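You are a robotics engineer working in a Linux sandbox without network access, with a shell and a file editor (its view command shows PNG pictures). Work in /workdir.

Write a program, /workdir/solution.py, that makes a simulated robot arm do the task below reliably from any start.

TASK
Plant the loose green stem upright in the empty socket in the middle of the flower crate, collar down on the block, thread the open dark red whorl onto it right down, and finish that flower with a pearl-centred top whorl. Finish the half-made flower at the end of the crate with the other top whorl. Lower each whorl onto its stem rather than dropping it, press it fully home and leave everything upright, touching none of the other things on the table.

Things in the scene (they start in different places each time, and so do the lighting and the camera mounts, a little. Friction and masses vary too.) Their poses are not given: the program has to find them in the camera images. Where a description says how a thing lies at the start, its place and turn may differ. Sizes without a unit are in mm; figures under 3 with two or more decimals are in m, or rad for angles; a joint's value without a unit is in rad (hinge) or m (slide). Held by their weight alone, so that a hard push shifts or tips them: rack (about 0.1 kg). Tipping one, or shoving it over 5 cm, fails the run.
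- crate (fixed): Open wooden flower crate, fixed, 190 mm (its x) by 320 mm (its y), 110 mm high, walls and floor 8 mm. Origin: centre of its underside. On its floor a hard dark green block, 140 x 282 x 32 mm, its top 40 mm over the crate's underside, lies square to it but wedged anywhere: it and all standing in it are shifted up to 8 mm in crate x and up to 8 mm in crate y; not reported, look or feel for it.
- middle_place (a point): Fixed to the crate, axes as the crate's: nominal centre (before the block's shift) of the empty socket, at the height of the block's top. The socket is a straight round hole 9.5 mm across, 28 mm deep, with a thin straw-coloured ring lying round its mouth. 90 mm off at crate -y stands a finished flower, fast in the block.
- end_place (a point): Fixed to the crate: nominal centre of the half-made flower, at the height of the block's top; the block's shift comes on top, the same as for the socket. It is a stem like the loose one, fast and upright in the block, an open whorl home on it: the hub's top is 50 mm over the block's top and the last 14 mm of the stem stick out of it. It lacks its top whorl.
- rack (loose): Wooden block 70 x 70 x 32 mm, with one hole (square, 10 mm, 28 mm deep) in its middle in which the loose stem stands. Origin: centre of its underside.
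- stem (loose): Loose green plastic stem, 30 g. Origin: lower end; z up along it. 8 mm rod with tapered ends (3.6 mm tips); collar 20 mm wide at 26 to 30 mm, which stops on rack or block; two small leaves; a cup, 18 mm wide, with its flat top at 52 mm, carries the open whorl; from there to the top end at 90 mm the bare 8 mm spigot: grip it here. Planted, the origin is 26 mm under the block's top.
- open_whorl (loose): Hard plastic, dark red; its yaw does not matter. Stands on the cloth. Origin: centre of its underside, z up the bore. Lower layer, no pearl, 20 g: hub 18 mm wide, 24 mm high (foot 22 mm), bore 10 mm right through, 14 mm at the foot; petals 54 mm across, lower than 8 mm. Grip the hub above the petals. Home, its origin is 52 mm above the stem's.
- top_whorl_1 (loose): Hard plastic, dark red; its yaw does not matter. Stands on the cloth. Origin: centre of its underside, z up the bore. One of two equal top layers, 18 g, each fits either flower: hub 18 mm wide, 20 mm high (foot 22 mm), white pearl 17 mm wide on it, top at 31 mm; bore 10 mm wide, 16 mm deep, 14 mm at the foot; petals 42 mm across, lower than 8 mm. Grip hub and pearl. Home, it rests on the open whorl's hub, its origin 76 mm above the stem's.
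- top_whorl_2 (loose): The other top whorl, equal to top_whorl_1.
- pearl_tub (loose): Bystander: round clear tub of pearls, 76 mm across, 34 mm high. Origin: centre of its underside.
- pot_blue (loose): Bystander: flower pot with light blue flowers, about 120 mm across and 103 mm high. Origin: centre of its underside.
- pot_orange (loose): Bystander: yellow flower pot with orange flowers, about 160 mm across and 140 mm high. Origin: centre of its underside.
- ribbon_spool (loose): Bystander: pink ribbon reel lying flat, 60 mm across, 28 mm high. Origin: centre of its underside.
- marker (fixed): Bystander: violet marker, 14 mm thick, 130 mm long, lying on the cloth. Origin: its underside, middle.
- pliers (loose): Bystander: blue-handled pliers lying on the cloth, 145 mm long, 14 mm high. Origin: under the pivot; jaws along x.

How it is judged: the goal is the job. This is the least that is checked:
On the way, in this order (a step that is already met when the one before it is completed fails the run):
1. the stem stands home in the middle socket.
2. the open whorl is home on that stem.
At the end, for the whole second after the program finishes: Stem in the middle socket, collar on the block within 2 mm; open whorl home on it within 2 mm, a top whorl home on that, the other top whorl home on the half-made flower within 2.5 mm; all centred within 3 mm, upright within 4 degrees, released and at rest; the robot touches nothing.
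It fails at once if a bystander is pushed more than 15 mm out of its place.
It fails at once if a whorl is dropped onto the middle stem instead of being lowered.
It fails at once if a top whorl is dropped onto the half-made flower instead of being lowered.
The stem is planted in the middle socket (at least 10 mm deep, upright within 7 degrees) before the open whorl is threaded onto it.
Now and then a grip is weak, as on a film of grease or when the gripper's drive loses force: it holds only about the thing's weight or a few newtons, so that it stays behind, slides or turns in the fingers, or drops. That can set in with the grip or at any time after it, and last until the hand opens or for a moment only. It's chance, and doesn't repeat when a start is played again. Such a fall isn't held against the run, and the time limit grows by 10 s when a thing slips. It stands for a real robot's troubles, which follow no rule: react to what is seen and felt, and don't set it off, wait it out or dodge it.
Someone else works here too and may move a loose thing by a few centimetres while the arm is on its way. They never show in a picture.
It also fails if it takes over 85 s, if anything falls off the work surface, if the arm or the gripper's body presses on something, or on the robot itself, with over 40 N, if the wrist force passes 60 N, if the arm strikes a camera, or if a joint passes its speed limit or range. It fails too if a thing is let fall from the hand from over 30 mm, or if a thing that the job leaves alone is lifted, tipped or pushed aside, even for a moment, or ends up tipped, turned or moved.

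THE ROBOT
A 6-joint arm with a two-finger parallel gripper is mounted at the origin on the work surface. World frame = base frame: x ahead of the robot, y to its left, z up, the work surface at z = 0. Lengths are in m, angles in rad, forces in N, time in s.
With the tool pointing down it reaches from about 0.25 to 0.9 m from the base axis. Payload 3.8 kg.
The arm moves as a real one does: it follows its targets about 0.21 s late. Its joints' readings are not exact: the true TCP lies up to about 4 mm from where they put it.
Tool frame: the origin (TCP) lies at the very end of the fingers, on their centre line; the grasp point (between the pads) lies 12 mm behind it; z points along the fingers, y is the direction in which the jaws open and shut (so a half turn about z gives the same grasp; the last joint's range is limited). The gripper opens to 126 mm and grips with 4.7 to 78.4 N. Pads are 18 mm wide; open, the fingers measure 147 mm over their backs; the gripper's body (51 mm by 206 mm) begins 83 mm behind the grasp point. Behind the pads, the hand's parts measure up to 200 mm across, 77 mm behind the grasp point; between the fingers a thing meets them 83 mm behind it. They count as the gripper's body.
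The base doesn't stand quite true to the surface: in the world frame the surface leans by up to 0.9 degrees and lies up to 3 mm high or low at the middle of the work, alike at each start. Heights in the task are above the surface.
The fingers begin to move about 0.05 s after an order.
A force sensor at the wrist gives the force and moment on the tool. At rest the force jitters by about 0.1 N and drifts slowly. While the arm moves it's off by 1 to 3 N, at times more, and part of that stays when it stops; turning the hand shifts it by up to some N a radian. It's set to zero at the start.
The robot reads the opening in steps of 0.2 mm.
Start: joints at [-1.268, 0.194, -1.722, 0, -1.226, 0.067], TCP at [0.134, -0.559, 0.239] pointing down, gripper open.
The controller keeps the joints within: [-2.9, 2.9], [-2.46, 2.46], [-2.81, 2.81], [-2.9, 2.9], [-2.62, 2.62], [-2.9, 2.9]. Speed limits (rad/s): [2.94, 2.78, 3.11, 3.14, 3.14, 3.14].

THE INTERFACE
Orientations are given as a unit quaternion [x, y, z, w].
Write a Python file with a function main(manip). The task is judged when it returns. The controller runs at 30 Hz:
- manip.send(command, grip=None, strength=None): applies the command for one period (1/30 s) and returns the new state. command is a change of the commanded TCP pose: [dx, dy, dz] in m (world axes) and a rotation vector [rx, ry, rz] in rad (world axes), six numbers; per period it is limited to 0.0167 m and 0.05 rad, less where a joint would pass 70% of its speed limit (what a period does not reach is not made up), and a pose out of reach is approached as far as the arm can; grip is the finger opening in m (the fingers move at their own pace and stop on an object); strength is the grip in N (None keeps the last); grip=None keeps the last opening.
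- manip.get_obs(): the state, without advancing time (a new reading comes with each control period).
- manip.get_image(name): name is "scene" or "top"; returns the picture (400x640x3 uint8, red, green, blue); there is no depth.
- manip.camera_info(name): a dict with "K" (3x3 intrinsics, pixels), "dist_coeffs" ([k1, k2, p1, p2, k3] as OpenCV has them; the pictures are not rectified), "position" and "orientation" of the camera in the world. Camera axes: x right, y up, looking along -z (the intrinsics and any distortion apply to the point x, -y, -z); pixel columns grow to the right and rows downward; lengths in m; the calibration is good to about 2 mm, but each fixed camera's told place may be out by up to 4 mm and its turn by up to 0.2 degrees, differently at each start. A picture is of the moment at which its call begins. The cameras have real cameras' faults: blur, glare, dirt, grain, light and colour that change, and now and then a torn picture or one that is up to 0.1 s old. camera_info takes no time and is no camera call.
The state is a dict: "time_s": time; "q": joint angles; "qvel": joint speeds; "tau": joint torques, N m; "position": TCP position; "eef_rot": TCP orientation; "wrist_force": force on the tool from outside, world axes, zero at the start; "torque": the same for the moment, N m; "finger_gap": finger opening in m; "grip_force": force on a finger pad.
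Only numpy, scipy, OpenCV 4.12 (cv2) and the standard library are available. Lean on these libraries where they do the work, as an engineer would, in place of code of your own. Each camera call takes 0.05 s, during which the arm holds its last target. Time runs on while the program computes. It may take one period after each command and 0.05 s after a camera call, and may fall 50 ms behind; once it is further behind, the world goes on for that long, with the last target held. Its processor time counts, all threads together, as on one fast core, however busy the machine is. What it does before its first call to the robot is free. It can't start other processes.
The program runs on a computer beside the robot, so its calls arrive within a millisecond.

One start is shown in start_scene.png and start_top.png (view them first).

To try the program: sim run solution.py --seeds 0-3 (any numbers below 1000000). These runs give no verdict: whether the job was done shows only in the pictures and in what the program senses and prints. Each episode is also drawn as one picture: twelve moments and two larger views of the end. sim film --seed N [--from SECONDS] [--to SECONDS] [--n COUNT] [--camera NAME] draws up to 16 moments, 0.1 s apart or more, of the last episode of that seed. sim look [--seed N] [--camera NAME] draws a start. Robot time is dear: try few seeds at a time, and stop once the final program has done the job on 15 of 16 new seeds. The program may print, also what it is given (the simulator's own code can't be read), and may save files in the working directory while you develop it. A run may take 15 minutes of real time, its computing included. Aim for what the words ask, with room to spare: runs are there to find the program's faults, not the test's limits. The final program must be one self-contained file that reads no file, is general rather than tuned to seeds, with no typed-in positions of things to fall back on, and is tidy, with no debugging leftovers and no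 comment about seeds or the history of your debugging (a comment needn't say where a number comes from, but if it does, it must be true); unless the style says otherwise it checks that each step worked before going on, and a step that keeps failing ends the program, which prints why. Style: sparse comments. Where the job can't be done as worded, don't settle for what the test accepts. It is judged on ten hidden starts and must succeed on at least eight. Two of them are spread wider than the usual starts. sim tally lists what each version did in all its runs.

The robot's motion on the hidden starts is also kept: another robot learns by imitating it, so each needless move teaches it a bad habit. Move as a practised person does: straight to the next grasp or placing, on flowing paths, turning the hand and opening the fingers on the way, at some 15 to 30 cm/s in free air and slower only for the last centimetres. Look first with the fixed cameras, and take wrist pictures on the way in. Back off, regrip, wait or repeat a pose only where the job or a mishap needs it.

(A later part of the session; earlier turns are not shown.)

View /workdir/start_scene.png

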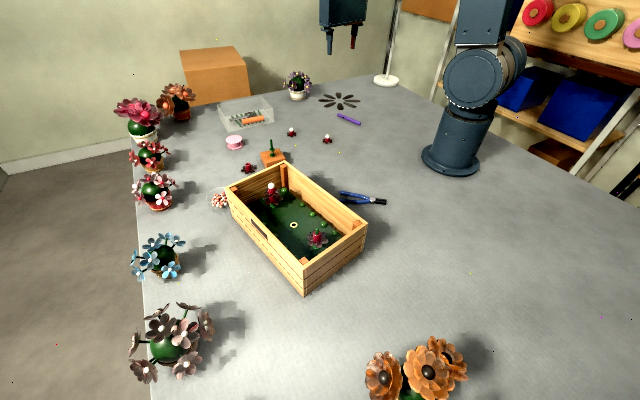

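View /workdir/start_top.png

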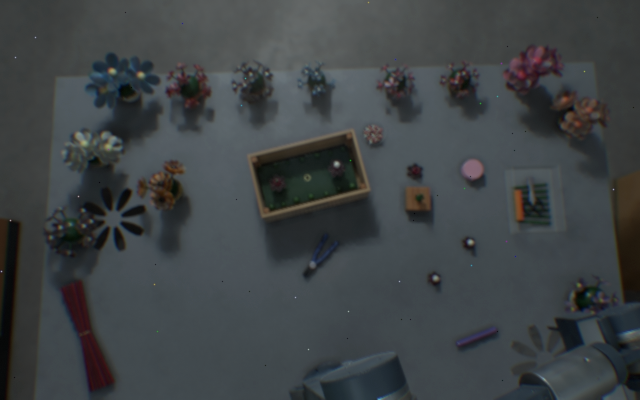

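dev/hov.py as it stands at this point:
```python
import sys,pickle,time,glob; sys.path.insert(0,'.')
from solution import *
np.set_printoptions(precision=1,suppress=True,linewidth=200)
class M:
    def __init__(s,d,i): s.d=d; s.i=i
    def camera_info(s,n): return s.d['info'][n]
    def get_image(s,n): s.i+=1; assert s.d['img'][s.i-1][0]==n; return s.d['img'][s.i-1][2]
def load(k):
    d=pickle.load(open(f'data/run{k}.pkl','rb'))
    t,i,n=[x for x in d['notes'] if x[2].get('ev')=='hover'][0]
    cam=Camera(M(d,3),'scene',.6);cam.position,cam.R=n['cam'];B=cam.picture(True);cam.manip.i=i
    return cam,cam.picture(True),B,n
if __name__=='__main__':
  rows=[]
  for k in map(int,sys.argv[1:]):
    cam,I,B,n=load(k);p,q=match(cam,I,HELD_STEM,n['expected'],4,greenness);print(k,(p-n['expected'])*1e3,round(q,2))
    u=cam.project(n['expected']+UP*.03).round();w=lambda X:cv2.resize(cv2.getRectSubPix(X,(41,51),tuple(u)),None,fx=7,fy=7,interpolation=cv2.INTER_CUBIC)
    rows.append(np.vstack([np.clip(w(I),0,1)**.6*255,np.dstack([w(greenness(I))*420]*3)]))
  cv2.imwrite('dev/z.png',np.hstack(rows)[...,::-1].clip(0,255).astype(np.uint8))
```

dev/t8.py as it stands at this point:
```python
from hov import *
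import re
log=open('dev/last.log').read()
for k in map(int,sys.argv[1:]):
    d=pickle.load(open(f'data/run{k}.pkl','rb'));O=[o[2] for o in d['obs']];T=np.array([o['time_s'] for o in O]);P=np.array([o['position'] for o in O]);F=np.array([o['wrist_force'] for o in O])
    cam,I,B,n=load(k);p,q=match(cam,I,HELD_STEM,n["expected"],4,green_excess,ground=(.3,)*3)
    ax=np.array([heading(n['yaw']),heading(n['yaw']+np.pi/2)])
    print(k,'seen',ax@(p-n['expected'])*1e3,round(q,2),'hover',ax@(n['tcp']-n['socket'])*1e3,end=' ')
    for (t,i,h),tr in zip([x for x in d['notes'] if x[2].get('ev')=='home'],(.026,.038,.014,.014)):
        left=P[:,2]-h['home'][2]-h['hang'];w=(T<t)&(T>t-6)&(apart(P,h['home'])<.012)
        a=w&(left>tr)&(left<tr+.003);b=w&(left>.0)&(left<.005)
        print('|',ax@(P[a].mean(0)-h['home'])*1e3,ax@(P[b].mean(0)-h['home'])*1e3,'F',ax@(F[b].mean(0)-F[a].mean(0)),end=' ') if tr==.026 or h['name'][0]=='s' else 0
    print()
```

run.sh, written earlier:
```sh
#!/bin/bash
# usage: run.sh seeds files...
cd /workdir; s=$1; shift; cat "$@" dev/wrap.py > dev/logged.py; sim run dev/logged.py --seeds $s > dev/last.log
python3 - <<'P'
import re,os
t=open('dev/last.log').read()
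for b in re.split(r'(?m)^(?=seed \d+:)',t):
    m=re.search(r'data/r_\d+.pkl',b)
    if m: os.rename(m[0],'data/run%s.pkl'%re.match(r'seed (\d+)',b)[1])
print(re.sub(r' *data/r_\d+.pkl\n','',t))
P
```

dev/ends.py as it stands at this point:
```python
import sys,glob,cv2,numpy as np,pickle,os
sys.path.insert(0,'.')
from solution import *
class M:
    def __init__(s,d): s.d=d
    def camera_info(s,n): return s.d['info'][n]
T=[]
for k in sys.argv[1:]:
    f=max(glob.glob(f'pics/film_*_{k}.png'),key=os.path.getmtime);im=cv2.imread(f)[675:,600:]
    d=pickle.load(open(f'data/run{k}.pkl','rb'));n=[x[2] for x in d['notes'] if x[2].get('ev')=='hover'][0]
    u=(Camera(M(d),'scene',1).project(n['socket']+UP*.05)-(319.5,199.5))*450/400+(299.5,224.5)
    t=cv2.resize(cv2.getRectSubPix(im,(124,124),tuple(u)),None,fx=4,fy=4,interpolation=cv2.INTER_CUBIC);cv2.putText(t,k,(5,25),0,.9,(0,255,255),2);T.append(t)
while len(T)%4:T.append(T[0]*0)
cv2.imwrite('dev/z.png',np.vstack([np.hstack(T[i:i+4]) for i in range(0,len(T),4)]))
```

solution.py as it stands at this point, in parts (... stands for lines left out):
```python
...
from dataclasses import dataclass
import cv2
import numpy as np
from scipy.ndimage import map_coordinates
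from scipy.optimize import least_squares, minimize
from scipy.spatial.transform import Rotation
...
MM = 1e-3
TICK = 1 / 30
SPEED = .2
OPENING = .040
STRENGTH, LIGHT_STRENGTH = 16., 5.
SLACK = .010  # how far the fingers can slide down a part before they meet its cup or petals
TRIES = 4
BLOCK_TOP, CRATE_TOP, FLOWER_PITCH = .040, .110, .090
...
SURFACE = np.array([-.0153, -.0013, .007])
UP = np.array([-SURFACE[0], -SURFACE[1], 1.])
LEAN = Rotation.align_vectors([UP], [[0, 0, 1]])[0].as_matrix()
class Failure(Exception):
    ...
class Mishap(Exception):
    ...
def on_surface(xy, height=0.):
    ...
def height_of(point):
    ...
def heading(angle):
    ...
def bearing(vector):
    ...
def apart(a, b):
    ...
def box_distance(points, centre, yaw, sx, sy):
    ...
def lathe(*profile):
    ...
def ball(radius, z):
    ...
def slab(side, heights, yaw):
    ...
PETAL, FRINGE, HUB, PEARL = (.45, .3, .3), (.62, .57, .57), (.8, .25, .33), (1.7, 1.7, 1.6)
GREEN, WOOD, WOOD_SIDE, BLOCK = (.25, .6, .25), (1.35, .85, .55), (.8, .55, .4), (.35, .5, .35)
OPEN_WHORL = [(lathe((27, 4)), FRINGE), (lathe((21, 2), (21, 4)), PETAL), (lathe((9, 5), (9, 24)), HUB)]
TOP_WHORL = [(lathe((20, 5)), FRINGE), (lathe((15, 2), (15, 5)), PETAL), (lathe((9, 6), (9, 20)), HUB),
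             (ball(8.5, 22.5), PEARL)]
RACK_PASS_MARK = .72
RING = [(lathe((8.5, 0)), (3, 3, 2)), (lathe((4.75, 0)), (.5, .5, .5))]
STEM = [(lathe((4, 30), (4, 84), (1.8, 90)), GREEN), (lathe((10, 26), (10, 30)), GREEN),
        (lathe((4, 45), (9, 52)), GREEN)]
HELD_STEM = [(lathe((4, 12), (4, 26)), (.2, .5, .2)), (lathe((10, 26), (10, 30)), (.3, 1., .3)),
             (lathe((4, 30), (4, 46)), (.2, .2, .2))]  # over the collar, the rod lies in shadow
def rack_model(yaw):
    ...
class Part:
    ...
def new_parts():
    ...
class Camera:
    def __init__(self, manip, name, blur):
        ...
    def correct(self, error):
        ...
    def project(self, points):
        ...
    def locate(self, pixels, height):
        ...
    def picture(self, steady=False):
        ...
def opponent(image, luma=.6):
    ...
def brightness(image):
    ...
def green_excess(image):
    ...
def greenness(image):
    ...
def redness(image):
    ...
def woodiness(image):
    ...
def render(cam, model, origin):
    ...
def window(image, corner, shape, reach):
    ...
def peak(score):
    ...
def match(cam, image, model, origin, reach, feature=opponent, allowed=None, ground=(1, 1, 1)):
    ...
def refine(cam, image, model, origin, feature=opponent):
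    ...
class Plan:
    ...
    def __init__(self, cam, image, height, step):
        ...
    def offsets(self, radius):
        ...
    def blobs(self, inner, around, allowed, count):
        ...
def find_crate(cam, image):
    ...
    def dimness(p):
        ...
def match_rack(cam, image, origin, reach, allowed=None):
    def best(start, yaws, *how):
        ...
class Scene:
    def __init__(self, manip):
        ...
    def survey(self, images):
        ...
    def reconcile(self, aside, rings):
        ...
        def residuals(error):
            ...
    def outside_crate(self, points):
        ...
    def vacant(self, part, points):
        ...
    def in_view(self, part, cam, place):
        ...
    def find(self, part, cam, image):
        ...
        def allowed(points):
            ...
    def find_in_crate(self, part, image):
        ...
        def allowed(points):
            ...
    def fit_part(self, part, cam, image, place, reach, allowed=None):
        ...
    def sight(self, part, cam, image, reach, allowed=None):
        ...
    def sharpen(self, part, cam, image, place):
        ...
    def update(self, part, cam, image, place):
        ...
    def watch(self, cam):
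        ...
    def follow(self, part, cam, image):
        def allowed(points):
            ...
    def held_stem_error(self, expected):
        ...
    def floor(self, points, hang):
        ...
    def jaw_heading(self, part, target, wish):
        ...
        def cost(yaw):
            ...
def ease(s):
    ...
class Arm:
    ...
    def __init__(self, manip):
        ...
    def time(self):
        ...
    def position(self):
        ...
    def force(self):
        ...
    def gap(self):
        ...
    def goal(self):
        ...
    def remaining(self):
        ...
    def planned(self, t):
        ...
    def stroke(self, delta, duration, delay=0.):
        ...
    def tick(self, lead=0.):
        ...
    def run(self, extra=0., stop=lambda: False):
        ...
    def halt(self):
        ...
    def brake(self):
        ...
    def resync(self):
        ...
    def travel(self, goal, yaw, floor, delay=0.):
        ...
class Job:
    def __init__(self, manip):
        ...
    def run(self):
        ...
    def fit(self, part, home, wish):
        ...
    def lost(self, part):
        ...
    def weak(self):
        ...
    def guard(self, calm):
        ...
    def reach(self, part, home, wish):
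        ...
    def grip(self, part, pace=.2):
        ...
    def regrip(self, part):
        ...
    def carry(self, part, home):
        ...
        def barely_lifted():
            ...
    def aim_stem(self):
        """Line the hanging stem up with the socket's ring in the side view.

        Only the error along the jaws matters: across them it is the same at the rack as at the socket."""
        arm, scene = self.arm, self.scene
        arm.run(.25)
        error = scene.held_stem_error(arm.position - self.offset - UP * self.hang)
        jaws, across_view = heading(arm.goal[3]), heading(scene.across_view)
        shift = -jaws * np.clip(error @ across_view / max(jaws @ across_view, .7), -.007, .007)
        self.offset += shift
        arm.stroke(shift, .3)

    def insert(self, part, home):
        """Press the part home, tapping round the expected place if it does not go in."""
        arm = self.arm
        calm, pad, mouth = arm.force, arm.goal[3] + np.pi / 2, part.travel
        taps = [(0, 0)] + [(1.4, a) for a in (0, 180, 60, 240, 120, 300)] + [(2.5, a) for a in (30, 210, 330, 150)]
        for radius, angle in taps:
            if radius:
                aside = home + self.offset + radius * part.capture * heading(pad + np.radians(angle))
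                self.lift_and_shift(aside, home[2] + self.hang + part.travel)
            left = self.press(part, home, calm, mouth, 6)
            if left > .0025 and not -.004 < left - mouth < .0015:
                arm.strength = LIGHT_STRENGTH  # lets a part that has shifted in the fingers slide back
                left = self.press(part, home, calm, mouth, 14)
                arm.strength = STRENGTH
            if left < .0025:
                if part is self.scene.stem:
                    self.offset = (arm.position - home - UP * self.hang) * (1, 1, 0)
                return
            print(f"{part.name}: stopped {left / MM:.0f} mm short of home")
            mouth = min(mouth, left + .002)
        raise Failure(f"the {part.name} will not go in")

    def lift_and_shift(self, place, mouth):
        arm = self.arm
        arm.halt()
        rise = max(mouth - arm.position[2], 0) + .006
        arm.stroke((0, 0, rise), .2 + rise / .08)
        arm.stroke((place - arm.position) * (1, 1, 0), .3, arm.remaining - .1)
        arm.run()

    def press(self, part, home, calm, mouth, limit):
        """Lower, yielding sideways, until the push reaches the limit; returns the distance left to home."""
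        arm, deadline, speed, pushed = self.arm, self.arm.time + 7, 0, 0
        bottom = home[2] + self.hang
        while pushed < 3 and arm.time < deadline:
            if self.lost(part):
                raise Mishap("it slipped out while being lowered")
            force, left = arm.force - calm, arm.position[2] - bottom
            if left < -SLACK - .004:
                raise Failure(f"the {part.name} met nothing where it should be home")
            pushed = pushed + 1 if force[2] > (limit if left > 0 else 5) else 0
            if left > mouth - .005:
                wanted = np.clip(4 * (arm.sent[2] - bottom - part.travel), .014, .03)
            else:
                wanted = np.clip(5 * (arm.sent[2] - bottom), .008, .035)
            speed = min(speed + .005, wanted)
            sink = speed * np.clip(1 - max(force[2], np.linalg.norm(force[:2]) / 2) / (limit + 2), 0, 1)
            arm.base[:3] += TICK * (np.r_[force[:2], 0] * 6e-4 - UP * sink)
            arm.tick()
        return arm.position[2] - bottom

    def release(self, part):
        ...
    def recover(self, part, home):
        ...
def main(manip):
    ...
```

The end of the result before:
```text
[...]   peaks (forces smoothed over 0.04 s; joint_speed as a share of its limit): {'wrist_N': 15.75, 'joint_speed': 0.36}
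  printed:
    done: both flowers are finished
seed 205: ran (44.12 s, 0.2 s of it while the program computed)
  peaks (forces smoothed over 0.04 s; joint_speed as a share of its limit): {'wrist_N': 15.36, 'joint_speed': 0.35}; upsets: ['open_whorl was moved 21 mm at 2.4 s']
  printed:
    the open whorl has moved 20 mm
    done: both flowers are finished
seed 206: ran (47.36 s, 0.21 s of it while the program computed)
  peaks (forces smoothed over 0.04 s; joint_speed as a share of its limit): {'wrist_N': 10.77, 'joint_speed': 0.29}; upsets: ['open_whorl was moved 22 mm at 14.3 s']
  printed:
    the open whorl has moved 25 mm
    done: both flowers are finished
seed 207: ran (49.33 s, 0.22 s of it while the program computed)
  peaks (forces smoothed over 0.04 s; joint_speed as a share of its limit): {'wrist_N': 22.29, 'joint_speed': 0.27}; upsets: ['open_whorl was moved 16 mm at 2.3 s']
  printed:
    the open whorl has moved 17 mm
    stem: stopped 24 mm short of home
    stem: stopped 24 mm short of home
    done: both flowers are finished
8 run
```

```bash
cd /workdir; cat > dev/stemonly.py <<'E'

def _run(s):
    s.fit(s.scene.stem, s.scene.socket - UP * .026, s.scene.across_view)
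Job.run = _run
E
for k in 200 207; do dev/run.sh $k solution.py dev/stemonly.py | grep -v drawn; done
cat > dev/t10.py <<'E'
from hov import *
class M2:
    def __init__(s,d): s.d=d; s.i=0
    def camera_info(s,n): return s.d['info'][n]
    def get_image(s,n):
        s.i+=1; return s.d['img'][s.i-1][2]
X=[]
for k in list(range(100,116))+[200,207]+list(map(int,sys.argv[1:])):
    d=pickle.load(open(f'data/run{k}.pkl','rb'));O=[o[2] for o in d['obs']];T=np.array([o['time_s'] for o in O]);P=np.array([o['position'] for o in O]);F=np.array([o['wrist_force'] for o in O]);G=np.array([o['grip_force'] for o in O])
    cam,I,B,n=load(k);t,i,h=[x for x in d['notes'] if x[2].get('ev')=='home'][0]
    S=Scene(M2(d));pad=heading(n['yaw']+np.pi/2)
    left=P[:,2]-h['home'][2]-h['hang'];w=(T<t)&(T>t-2.9)&(apart(P,h['home'])<.012)
    a=w&(left>.027)&(left<.030);b=w&(left>.002)&(left<.008)
    f=pad@(F[b].mean(0)-F[a].mean(0));fin=pad@(P[b].mean(0)-h['home'])*1e3;true=fin+np.clip(f,-1,1)*.6+f/2
    g=np.argmax(G>8);grip=pad@(P[g]-S.stem.place)*1e3
    p,q=match(cam,I,HELD_STEM,n['expected'],4,green_excess,ground=(.3,)*3)
    seen=pad@(p-n['tcp']+n['socket']-n['ring'])*1e3
    ss=pad@(match(S.side,S.first_view[S.side],STEM,S.stem.place,3,greenness)[0]-S.stem.place)*1e3
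    X.append([true,seen,grip,ss,pad@(P[a].mean(0)-h['home'])*1e3,fin,f,pad@(n['ring']-n['socket'])*1e3]);print(k,np.array(X[-1]),round(q,2))
X=np.array(X);print('true seen grip stemside mouth fin f ring');print(X.mean(0),X.std(0));np.set_printoptions(precision=2);print(np.corrcoef(X.T)[0],np.polyfit(X[:,1],X[:,0],1))
E
python3 dev/t10.py
```

```text
seed 200: ran (15.62 s, 0.26 s of it while the program computed)
  peaks (forces smoothed over 0.04 s; joint_speed as a share of its limit): {'wrist_N': 24.62, 'joint_speed': 0.35}
  printed:
      aim offset [ 1.6 -1. ]
    stem: stopped 24 mm short of home
    stem: stopped 24 mm short of home
      stem home t=14.2 (5.8 s) hang 61.3 yaw -0.56 [-0.8 -4.4 -0.8] lat 2.3 fz 24.5 gap 7.4
    done: both flowers are finished
1 run

seed 207: ran (15.27 s, 0.22 s of it while the program computed)
  peaks (forces smoothed over 0.04 s; joint_speed as a share of its limit): {'wrist_N': 13.45, 'joint_speed': 0.27}; upsets: ['open_whorl was moved 16 mm at 2.3 s']
  printed:
    the open whorl has moved 17 mm
      aim offset [ 3.  -1.1]
    stem: stopped 24 mm short of home
    stem: stopped 24 mm short of home
      stem home t=13.8 (5.0 s) hang 61.3 yaw -0.34 [ 1.7 -4.7 -0.8] lat 3.8 fz 13.8 gap 7.4
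    done: both flowers are finished
1 run

100 [-2.   4.8  0.2  1.  -1.  -1.9 -0.1  0.4] 0.64
101 [-2.4  6.1 -0.5 -0.  -1.7 -1.2 -1.2 -0.1] 0.53
102 [-1.1  2.6  0.1  1.5 -0.1 -1.1  0.  -0.6] 0.67
103 [-0.5  2.9  0.2 -0.5 -0.3  0.3 -0.7 -0.5] 0.58
104 [-0.8  3.8  0.4  1.6 -0.4  0.1 -0.9  0.2] 0.52
105 [-2.5  4.1 -0.3 -0.  -0.7 -1.8 -0.6 -0.3] 0.5
106 [-0.3 -7.7  0.3 -1.1 -0.1 -0.3  0.  -0.3] 0.4
107 [-1.6  5.8 -0.1  0.5 -2.5 -2.1  0.4  0.1] 0.65
108 [-0.6  3.4  0.1 -0.2  1.2  0.1 -0.6  0.1] 0.55
109 [-0.9  4.  -0.4 -2.1  0.9  0.7 -2.1  0. ] 0.68
110 [-1.1  2.8  0.3 -0.2  0.8  0.  -1.1  0. ] 0.52
111 [-0.8  6.   0.2  0.4  0.6  0.7 -1.8 -0.1] 0.62
112 [ 0.3  3.2  0.3  0.8  1.6  0.5 -0.1  0. ] 0.65
113 [ 0.2  5.4  0.4  1.2  1.2  0.5 -0.2 -0.5] 0.61
114 [ 0.1  3.8  0.3 -0.3  1.4  0.5 -0.4  0.2] 0.54
115 [-1.1  2.7  0.1 -0.2  0.9  0.4 -1.9 -0.1] 0.59
200 [-2.8  3.4  0.   0.9 -2.5 -4.1  1.5  0.2] 0.57
207 [-2.5  6.9 -0.3 -1.3 -4.1 -4.   1.7 -0.1] 0.57
true seen grip stemside mouth fin f ring
[-1.1  3.6  0.1  0.1 -0.3 -0.7 -0.5 -0.1] [0.9 3.  0.3 1.  1.5 1.5 1.  0.3]
[ 1.   -0.34  0.66  0.03  0.81  0.84 -0.35 -0.24] [-0.11 -0.75]
```

```bash
cd /workdir; python3 - <<'E'
s=open('solution.py').read()
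def rep(a,b):
    global s
    assert s.count(a)==1,a
    s=s.replace(a,b)
rep("TRIES = 4\n","STEM_LEAD = .0011  # measured mean offset of the carried stem's tip along the pads\nTRIES = 4\n")
rep('''        """Line the hanging stem up with the socket's ring in the side view.

        Only the error along the jaws matters: across them it is the same at the rack as at the socket."""''',
'''        """Line the hanging stem up with the socket's ring in the side view.

        Only the error along the jaws is sought: across them the cameras err alike at rack and socket."""''')
rep("        self.offset += shift\n","        shift -= STEM_LEAD * heading(arm.goal[3] + np.pi / 2)\n        self.offset += shift\n")
rep("""            if radius:
                aside = home + self.offset + radius * part.capture * heading(pad + np.radians(angle))
                self.lift_and_shift(aside, home[2] + self.hang + part.travel)
            left = self.press(part, home, calm, mouth, 6)""","""            target = home + self.offset + UP * self.hang + radius * part.capture * heading(pad + np.radians(angle))
            if radius:
                self.lift_and_shift(target, target[2] + part.travel)
            left = self.press(part, target, calm, mouth, 6)""")
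rep("self.press(part, home, calm, mouth, 14)","self.press(part, target, calm, mouth, 14)")
rep("def press(self, part, home, calm, mouth, limit):","def press(self, part, target, calm, mouth, limit):")
rep("bottom = home[2] + self.hang\n","bottom = target[2]\n")
rep("""            arm.base[:3] += TICK * (np.r_[force[:2], 0] * 6e-4 - UP * sink)
""","""            sideways = force[:2] * 6e-4
            if left > mouth and not arm.remaining:  # still in free air: trim out the joints' stiction
                sideways = 2.5 * np.clip((target + UP * left - arm.position)[:2], -.0015, .0015)
            arm.base[:3] += TICK * (np.r_[sideways, 0] - UP * sink)
""")
open('solution.py','w').write(s)
E
for k in 200 207; do dev/run.sh $k solution.py dev/stemonly.py | grep -v drawn; done; dev/run.sh 116-117 solution.py | grep -v drawn; python3 dev/t8.py 116 117 200 207
```

```text
seed 200: ran (12.6 s, 0.23 s of it while the program computed)
  peaks (forces smoothed over 0.04 s; joint_speed as a share of its limit): {'wrist_N': 13.69, 'joint_speed': 0.35}
  printed:
      aim offset [ 0.9 -1.9]
      stem home t=11.2 (2.8 s) hang 61.3 yaw -0.56 [ 1.1 -3.6 -0.8] lat 1.8 fz 13.4 gap 7.4
    done: both flowers are finished
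1 run

seed 207: ran (13.12 s, 0.23 s of it while the program computed)
  peaks (forces smoothed over 0.04 s; joint_speed as a share of its limit): {'wrist_N': 11.84, 'joint_speed': 0.27}; upsets: ['open_whorl was moved 16 mm at 2.3 s']
  printed:
    the open whorl has moved 17 mm
      aim offset [ 2.4 -2. ]
      stem home t=11.7 (2.8 s) hang 61.3 yaw -0.34 [ 2.7 -3.8 -0.8] lat 1.3 fz 12.1 gap 7.4
    done: both flowers are finished
1 run

seed 116: ran (46.53 s, 0.47 s of it while the program computed)
  peaks (forces smoothed over 0.04 s; joint_speed as a share of its limit): {'wrist_N': 13.51, 'joint_speed': 0.32}
  printed:
      aim offset [ 3.3 -3.2]
      stem home t=12.3 (2.9 s) hang 61.4 yaw -0.54 [ 3.1 -2.6 -1.2] lat 2.8 fz 13.2 gap 7.4
      open whorl home t=22.6 (2.8 s) hang 11.0 yaw -0.54 [ 3.3 -2.5 -1.1] lat 1.2 fz 11.0 gap 17.5
      first top whorl home t=33.4 (2.2 s) hang 11.1 yaw -0.54 [ 3.2 -2.  -1.4] lat 1.1 fz 9.5 gap 17.0
      second top whorl home t=43.9 (2.1 s) hang 10.9 yaw -0.53 [ 3.  -2.1 -1.3] lat 1.6 fz 11.4 gap 17.2
    done: both flowers are finished
seed 117: ran (47.02 s, 0.25 s of it while the program computed)
  peaks (forces smoothed over 0.04 s; joint_speed as a share of its limit): {'wrist_N': 12.62, 'joint_speed': 0.32}; upsets: ['open_whorl was moved 29 mm at 2.9 s']
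  printed:
    the open whorl has moved 29 mm
      aim offset [ 1.5 -2. ]
      stem home t=11.7 (2.8 s) hang 61.4 yaw -0.48 [ 2.5 -3.1 -0.9] lat 1.5 fz 12.9 gap 7.4
      open whorl home t=21.1 (2.8 s) hang 11.1 yaw -0.48 [ 2.6 -2.9 -1. ] lat 1.4 fz 11.0 gap 17.0
      first top whorl home t=32.8 (2.2 s) hang 11.1 yaw -0.48 [ 3.  -2.8 -1.5] lat 1.0 fz 9.4 gap 17.0
      second top whorl home t=44.4 (2.2 s) hang 10.9 yaw -0.49 [ 2.9 -2.4 -1.3] lat 1.5 fz 10.2 gap 17.2
    done: both flowers are finished
2 run

116 seen [-4.7  1.7] 0.57 hover [0.8 0.5] | [ 7.4 -0.6] [ 4.6 -0.6] F [-0.  0.] | [ 4.2 -0.4] [ 3.7 -0.3] F [0.1 0.8] 
117 seen [-2.1  3.2] 0.58 hover [0.8 0.4] | [ 4.5 -1.4] [ 4.3 -1.9] F [-0.1  1.1] | [ 3.8 -1.4] [ 3.6 -1.1] F [-0.   0.1] 
200 seen [-1.6  4.2] 0.56 hover [0.8 0.5] | [ 3.9 -1.2] [ 3.5 -2. ] F [-1.8 -0.4] 
207 seen [-2.1  6.9] 0.57 hover [0.8 0.3] | [ 5.9 -1.5] [ 4.2 -2.5] F [ 0.  -0.1]
```

```bash
cd /workdir; python3 - <<'E'
s=open('solution.py').read()
def rep(a,b):
    global s
    assert s.count(a)==1,a
    s=s.replace(a,b)
rep("STEM_LEAD = .0011  # measured mean offset of the carried stem's tip along the pads","STEM_LEAD = .002  # measured mean offset, along the pads, of the stem's tip on its way into the socket")
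rep("""            sideways = force[:2] * 6e-4
            if left > mouth and not arm.remaining:  # still in free air: trim out the joints' stiction
                sideways = 2.5 * np.clip((target + UP * left - arm.position)[:2], -.0015, .0015)
            arm.base[:3] += TICK * (np.r_[sideways, 0] - UP * sink)
""","""            arm.base[:3] += TICK * (np.r_[force[:2], 0] * 6e-4 - UP * sink)
""")
rep("""            target = home + self.offset + UP * self.hang + radius * part.capture * heading(pad + np.radians(angle))
            if radius:
                self.lift_and_shift(target, target[2] + part.travel)
            left = self.press(part, target, calm, mouth, 6)""","""            if radius:
                aside = home + self.offset + radius * part.capture * heading(pad + np.radians(angle))
                self.lift_and_shift(aside, home[2] + self.hang + part.travel)
            left = self.press(part, home, calm, mouth, 6)""")
rep("self.press(part, target, calm, mouth, 14)","self.press(part, home, calm, mouth, 14)")
rep("def press(self, part, target, calm, mouth, limit):","def press(self, part, home, calm, mouth, limit):")
rep("bottom = target[2]\n","bottom = home[2] + self.hang\n")
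open('solution.py','w').write(s)
E
for k in 200 207 115-116 113; do dev/run.sh $k solution.py dev/stemonly.py | grep -E 'seed.*ran|aim|stem'; done;  python3 dev/t8.py 113 115 116 200 207
```

```text
seed 200: ran (12.56 s, 0.23 s of it while the program computed)
      aim offset [ 0.4 -2.6]
      stem home t=11.1 (2.8 s) hang 61.3 yaw -0.56 [ 0.8 -2.4 -0.8] lat 1.0 fz 14.9 gap 7.4
seed 207: ran (13.1 s, 0.22 s of it while the program computed)
      aim offset [ 2.3 -2.9]
      stem home t=11.7 (2.8 s) hang 61.3 yaw -0.34 [ 2.7 -2.6 -0.8] lat 1.7 fz 11.9 gap 7.4
seed 115: ran (13.29 s, 0.23 s of it while the program computed)
      aim offset [-1.4 -1.5]
      stem home t=11.9 (2.8 s) hang 61.3 yaw -0.57 [-1.5 -1.  -1. ] lat 0.8 fz 12.4 gap 7.4
seed 116: ran (13.73 s, 0.47 s of it while the program computed)
      aim offset [ 2.8 -4. ]
      stem home t=12.3 (2.9 s) hang 61.4 yaw -0.54 [ 3.2 -3.5 -1.2] lat 1.5 fz 12.9 gap 7.4
seed 113: ran (12.63 s, 0.22 s of it while the program computed)
      aim offset [ 0.5 -3.2]
      stem home t=11.2 (2.7 s) hang 61.4 yaw -0.76 [ 0.7 -3.  -0.7] lat 1.1 fz 17.3 gap 7.4
113 seen [-2.8  5.9] 0.62 hover [0.8 0.6] | [ 3.1 -0.9] [ 3.  -1.3] F [0.3 0. ] 
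115 seen [0.5 3.2] 0.59 hover [0.8 0.4] | [-0.1 -0.7] [-0.7 -0.9] F [ 0.2 -0.7] 
116 seen [-4.6  1.8] 0.58 hover [0.8 0.5] | [ 5.2 -1. ] [ 4.9 -1.2] F [-0.5  0.5] 
200 seen [-1.6  4.3] 0.57 hover [0.8 0.5] | [ 2.7 -0.7] [ 2.6 -1.2] F [-0.6 -0.5] 
207 seen [-2.3  7.3] 0.6 hover [0.8 0.3] | [ 4.2 -1.1] [ 3.9 -1.4] F [-0.3 -0.2]
```

```bash
cd /workdir; md5sum solution.py; sim run solution.py --seeds 300-307 | grep -v drawn
cat > dev/ends2.py <<'E'
import sys,glob,cv2,numpy as np,os
T=[]
for k in sys.argv[1:]:
    im=cv2.imread(max(glob.glob(f'pics/film_*_{k}.png'),key=os.path.getmtime))[675:,600:]
    t=cv2.resize(im[130:380,190:440],None,fx=2,fy=2,interpolation=cv2.INTER_CUBIC);cv2.putText(t,k,(5,25),0,.9,(0,255,255),2);T.append(t)
cv2.imwrite('dev/z.png',np.vstack([np.hstack(T[i:i+4]) for i in range(0,len(T),4)]))
E
python3 dev/ends2.py $(seq 300 307)
```

View /workdir/dev/z.png

```text
885a7bbe5be3e26e1aaadfd6e19cfc97  solution.py
seed 300: ran (44.74 s, 0.23 s of it while the program computed)
  peaks (forces smoothed over 0.04 s; joint_speed as a share of its limit): {'wrist_N': 16.45, 'joint_speed': 0.4}; upsets: ['open_whorl was moved 15 mm at 2.4 s']
  printed:
    the open whorl has moved 15 mm
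    first top whorl: the grip is weak, taking hold again
    done: both flowers are finished
seed 301: ran (48.89 s, 0.28 s of it while the program computed)
  peaks (forces smoothed over 0.04 s; joint_speed as a share of its limit): {'wrist_N': 15.59, 'joint_speed': 0.38}; upsets: ['open_whorl was moved 23 mm at 14.9 s']
  printed:
    the open whorl has moved 22 mm
    done: both flowers are finished
seed 302: ran (48.67 s, 0.23 s of it while the program computed)
  peaks (forces smoothed over 0.04 s; joint_speed as a share of its limit): {'wrist_N': 12.12, 'joint_speed': 0.27}; upsets: ['open_whorl was moved 35 mm at 2.6 s']
  printed:
    the open whorl has moved 34 mm
    stem: the grip is weak, taking hold again
    done: both flowers are finished
seed 303: ran (50.88 s, 0.21 s of it while the program computed)
  peaks (forces smoothed over 0.04 s; joint_speed as a share of its limit): {'wrist_N': 15.46, 'joint_speed': 0.36}
  printed:
    first top whorl: the grip is weak, taking hold again
    second top whorl: the grip is weak, taking hold again
    second top whorl: the fingers met something on the way down
    done: both flowers are finished
seed 304: ran (45.39 s, 0.21 s of it while the program computed)
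  peaks (forces smoothed over 0.04 s; joint_speed as a share of its limit): {'wrist_N': 16.97, 'joint_speed': 0.37}
  printed:
    done: both flowers are finished
seed 305: ran (45.49 s, 0.23 s of it while the program computed)
  peaks (forces smoothed over 0.04 s; joint_speed as a share of its limit): {'wrist_N': 15.14, 'joint_speed': 0.35}; upsets: ['open_whorl was moved 32 mm at 1.7 s']
  printed:
    the open whorl has moved 33 mm
    done: both flowers are finished
seed 306: ran (47.31 s, 0.24 s of it while the program computed)
  peaks (forces smoothed over 0.04 s; joint_speed as a share of its limit): {'wrist_N': 13.17, 'joint_speed': 0.3}; upsets: ['open_whorl was moved 31 mm at 2.1 s']
  printed:
    the open whorl has moved 30 mm
    done: both flowers are finished
seed 307: ran (48.83 s, 0.24 s of it while the program computed)
  peaks (forces smoothed over 0.04 s; joint_speed as a share of its limit): {'wrist_N': 15.13, 'joint_speed': 0.31}
  printed:
    done: both flowers are finished
8 run
```

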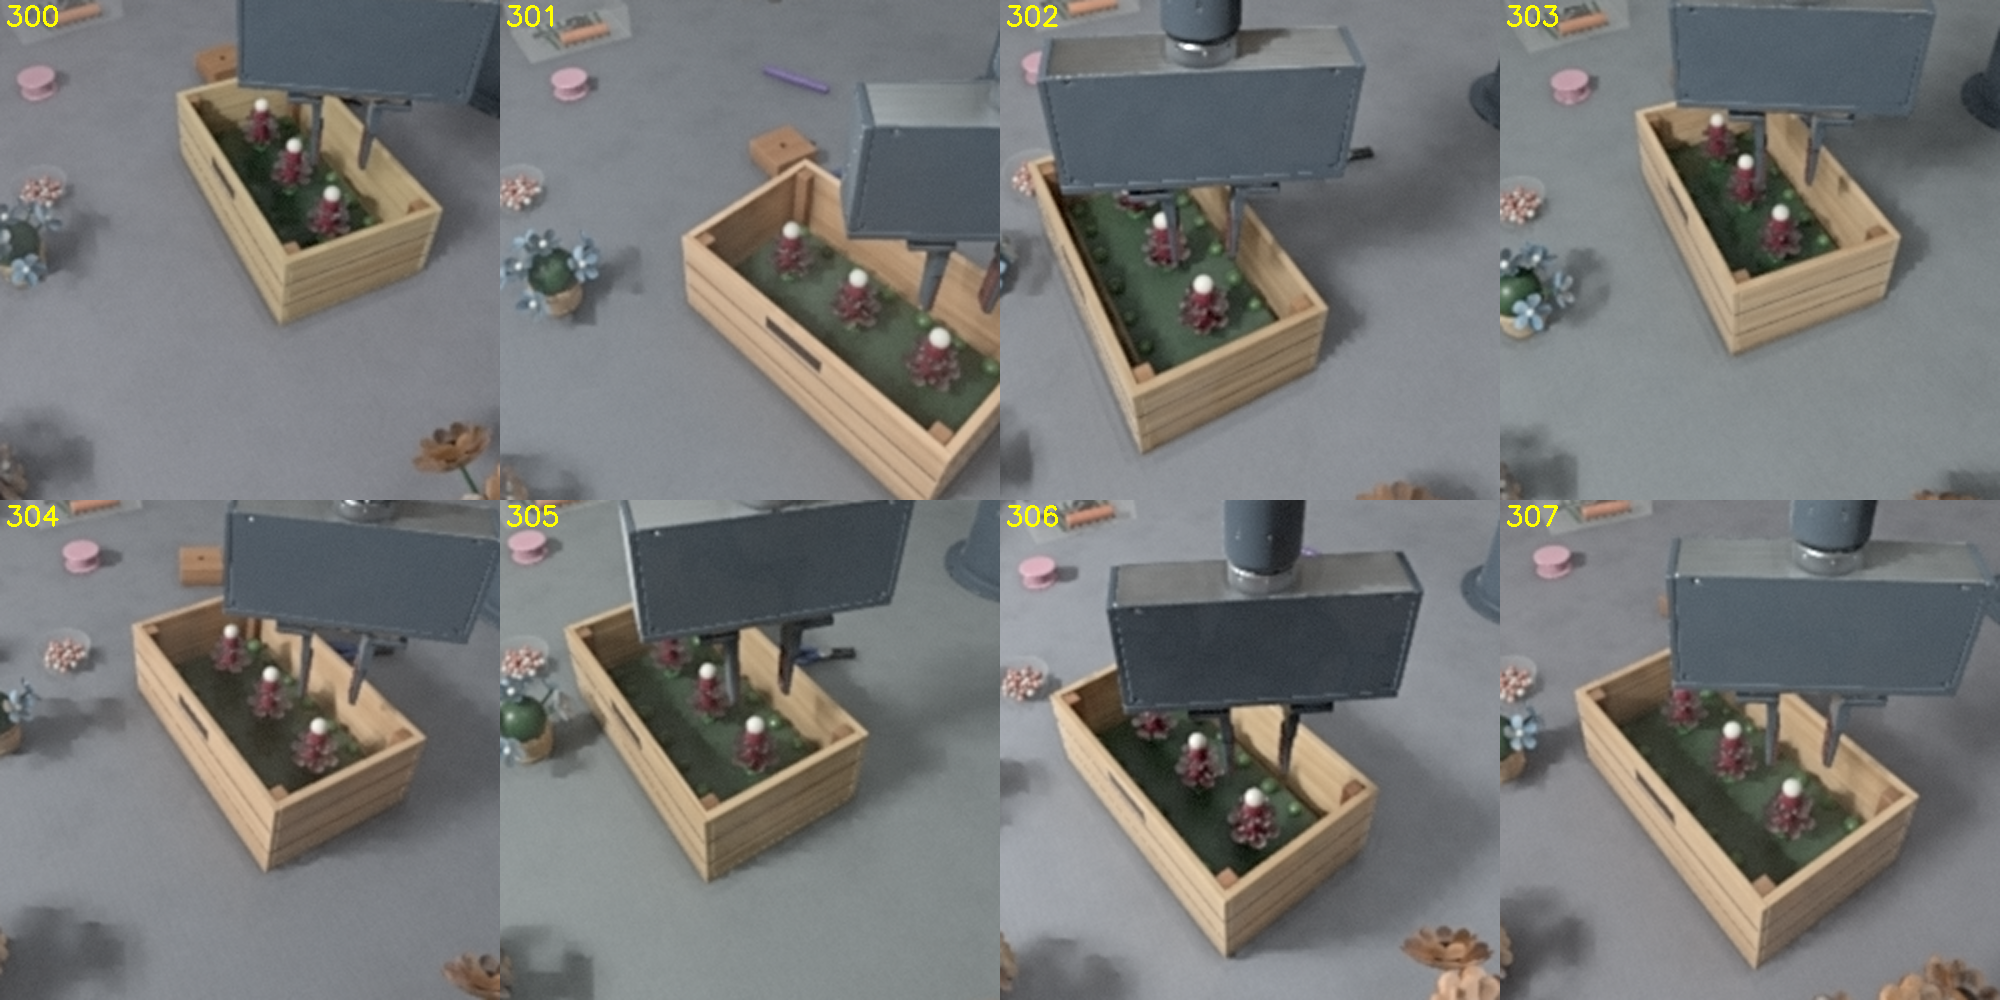

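```bash
cd /workdir; sim run solution.py --seeds 308-315 | grep -v drawn; python3 dev/ends2.py $(seq 308 315); md5sum solution.py; sim tally | tail -8; sed -n 1,30p solution.py
```

View /workdir/dev/z.png

```text
seed 308: ran (26.71 s, 0.24 s of it while the program computed)
  peaks (forces smoothed over 0.04 s; joint_speed as a share of its limit): {'wrist_N': 28.66, 'joint_speed': 0.35}; upsets: ['open_whorl was moved 21 mm at 2.1 s']
  printed:
    the open whorl has moved 20 mm
    stem: stopped 25 mm short of home
    stem: stopped 24 mm short of home
    stem: stopped 24 mm short of home
    stem: stopped 24 mm short of home
    stem: stopped 24 mm short of home
    stem: stopped 24 mm short of home
    stem: stopped 24 mm short of home
    stem: stopped 24 mm short of home
    stem: stopped 24 mm short of home
    stem: stopped 25 mm short of home
    stem: stopped 24 mm short of home
    stopped: the stem will not go in
seed 309: ran (44.54 s, 0.21 s of it while the program computed)
  peaks (forces smoothed over 0.04 s; joint_speed as a share of its limit): {'wrist_N': 15.94, 'joint_speed': 0.32}
  printed:
    done: both flowers are finished
seed 310: ran (49.86 s, 0.19 s of it while the program computed)
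  peaks (forces smoothed over 0.04 s; joint_speed as a share of its limit): {'wrist_N': 13.68, 'joint_speed': 0.35}
  printed:
    done: both flowers are finished
seed 311: ran (52.77 s, 0.2 s of it while the program computed)
  peaks (forces smoothed over 0.04 s; joint_speed as a share of its limit): {'wrist_N': 31.84, 'joint_speed': 0.4}
  printed:
    stem: stopped 25 mm short of home
    stem: stopped 25 mm short of home
    stem: stopped 24 mm short of home
    stem: stopped 24 mm short of home
    stem: stopped 24 mm short of home
    stem: stopped 24 mm short of home
    done: both flowers are finished
seed 312: ran (45.59 s, 0.26 s of it while the program computed)
  peaks (forces smoothed over 0.04 s; joint_speed as a share of its limit): {'wrist_N': 14.98, 'joint_speed': 0.29}; upsets: ['open_whorl was moved 31 mm at 2.8 s']
  printed:
    the open whorl has moved 30 mm
    first top whorl: the grip is weak, taking hold again
    done: both flowers are finished
seed 313: ran (50.84 s, 0.21 s of it while the program computed)
  peaks (forces smoothed over 0.04 s; joint_speed as a share of its limit): {'wrist_N': 13.43, 'joint_speed': 0.3}; upsets: ['open_whorl was moved 16 mm at 1.7 s']
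  printed:
    the open whorl has moved 17 mm
    second top whorl: the grip is weak, taking hold again
    second top whorl: the grip is weak, taking hold again
    done: both flowers are finished
seed 314: ran (53.09 s, 0.23 s of it while the program computed)
  peaks (forces smoothed over 0.04 s; joint_speed as a share of its limit): {'wrist_N': 15.06, 'joint_speed': 0.35}; upsets: ['open_whorl was moved 18 mm at 2.9 s']
  printed:
    the open whorl has moved 19 mm
    open whorl: the grip is weak, taking hold again
    open whorl: the grip is weak, taking hold again
    done: both flowers are finished
seed 315: ran (46.98 s, 0.24 s of it while the program computed)
  peaks (forces smoothed over 0.04 s; joint_speed as a share of its limit): {'wrist_N': 17.72, 'joint_speed': 0.39}
  printed:
    done: both flowers are finished
8 run
885a7bbe5be3e26e1aaadfd6e19cfc97  solution.py
version 9, dev/logged.py: 4 runs, on seeds 108-111; peak wrist force 15 N, highest fall 0 mm, largest shift of a thing to be left alone 7 mm
version 10, dev/logged.py: 4 runs, on seeds 112-115; peak wrist force 18 N, highest fall 0 mm, largest shift of a thing to be left alone 4 mm
version 11, solution.py: 8 runs, on seeds 200-207; peak wrist force 22 N, highest fall 0 mm, largest shift of a thing to be left alone 5 mm
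version 12, dev/logged.py: 2 runs, on seeds 200,207; peak wrist force 25 N, highest fall 0 mm, largest shift of a thing to be left alone 5 mm
version 13, dev/logged.py: 2 runs, on seeds 200,207; peak wrist force 14 N, highest fall 0 mm, largest shift of a thing to be left alone 5 mm
version 14, dev/logged.py: 2 runs, on seeds 116-117; peak wrist force 14 N, highest fall 0 mm, largest shift of a thing to be left alone 6 mm
version 15, dev/logged.py: 5 runs, on seeds 113,115-116,200,207; peak wrist force 18 N, highest fall 0 mm, largest shift of a thing to be left alone 6 mm
version 16, solution.py as it stands: 16 runs, on seeds 300-315; peak wrist force 32 N, highest fall 0 mm, largest shift of a thing to be left alone 5 mm
"""Plant the stem, thread the open whorl onto it and cap both flowers with a top whorl."""
from dataclasses import dataclass

import cv2
import numpy as np
from scipy.ndimage import map_coordinates
from scipy.optimize import least_squares, minimize
from scipy.spatial.transform import Rotation

cv2.setNumThreads(1)

MM = 1e-3
TICK = 1 / 30
SPEED = .2
OPENING = .040
STRENGTH, LIGHT_STRENGTH = 16., 5.
SLACK = .010  # how far the fingers can slide down a part before they meet its cup or petals
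STEM_LEAD = .002  # measured mean offset, along the pads, of the stem's tip on its way into the socket
TRIES = 4
BLOCK_TOP, CRATE_TOP, FLOWER_PITCH = .040, .110, .090

# The work surface in the base frame, z = ax + by + c, measured by touch and by triangulation.
SURFACE = np.array([-.0153, -.0013, .007])
UP = np.array([-SURFACE[0], -SURFACE[1], 1.])
LEAN = Rotation.align_vectors([UP], [[0, 0, 1]])[0].as_matrix()


class Failure(Exception):
    """The job cannot go on."""
```

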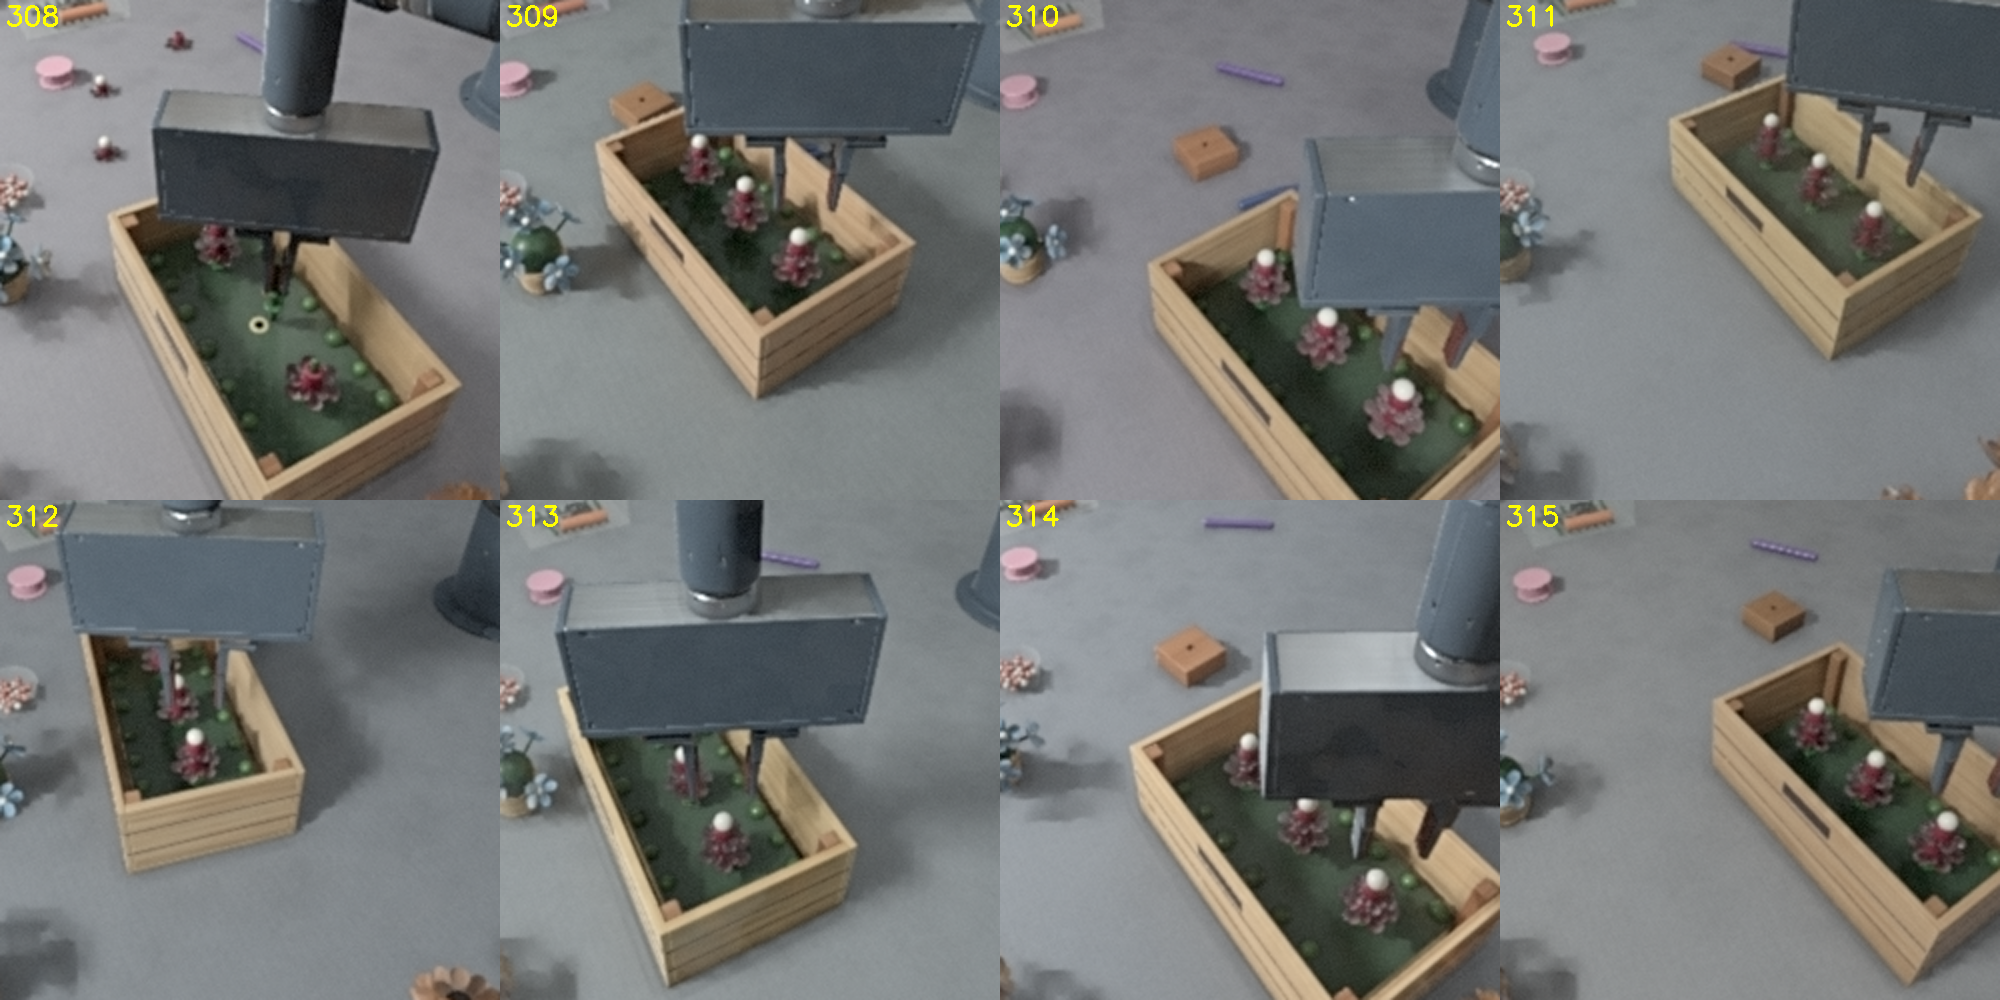

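```bash
cd /workdir; sim film --seed 308 --from 7.6 --to 10.6 --n 6 --camera scene; grep -nE "open\(|pickle|seed|note\(|TODO" solution.py; awk 'length>120' solution.py; md5sum solution.py
```

```text
picture: /workdir/pics/part_1_308.png
885a7bbe5be3e26e1aaadfd6e19cfc97  solution.py
```

View /workdir/pics/part_1_308.png

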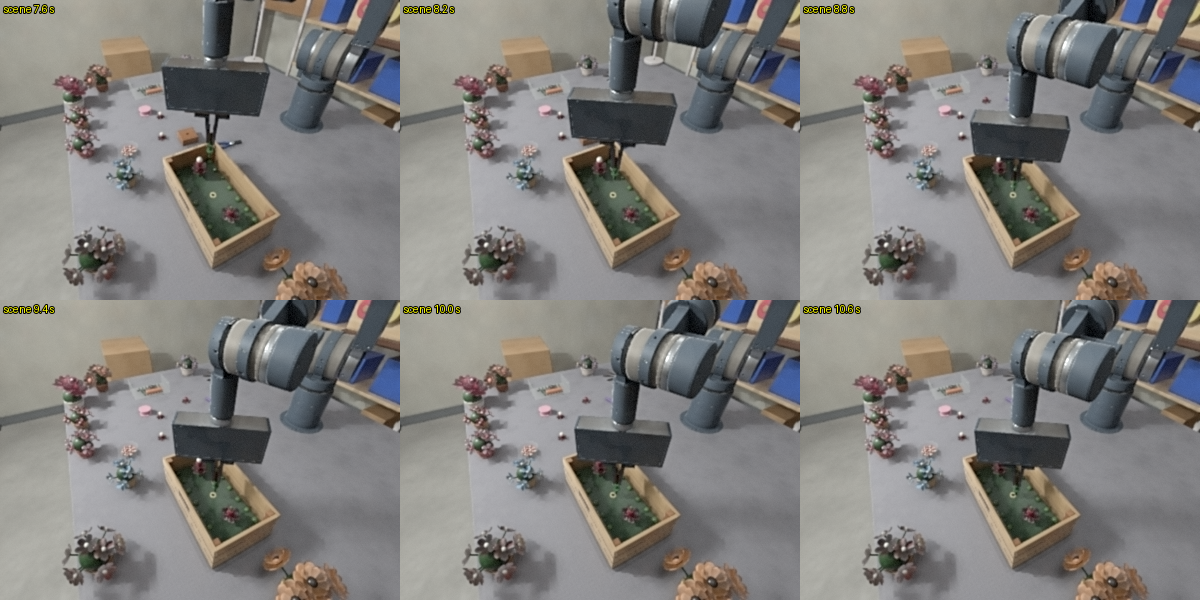

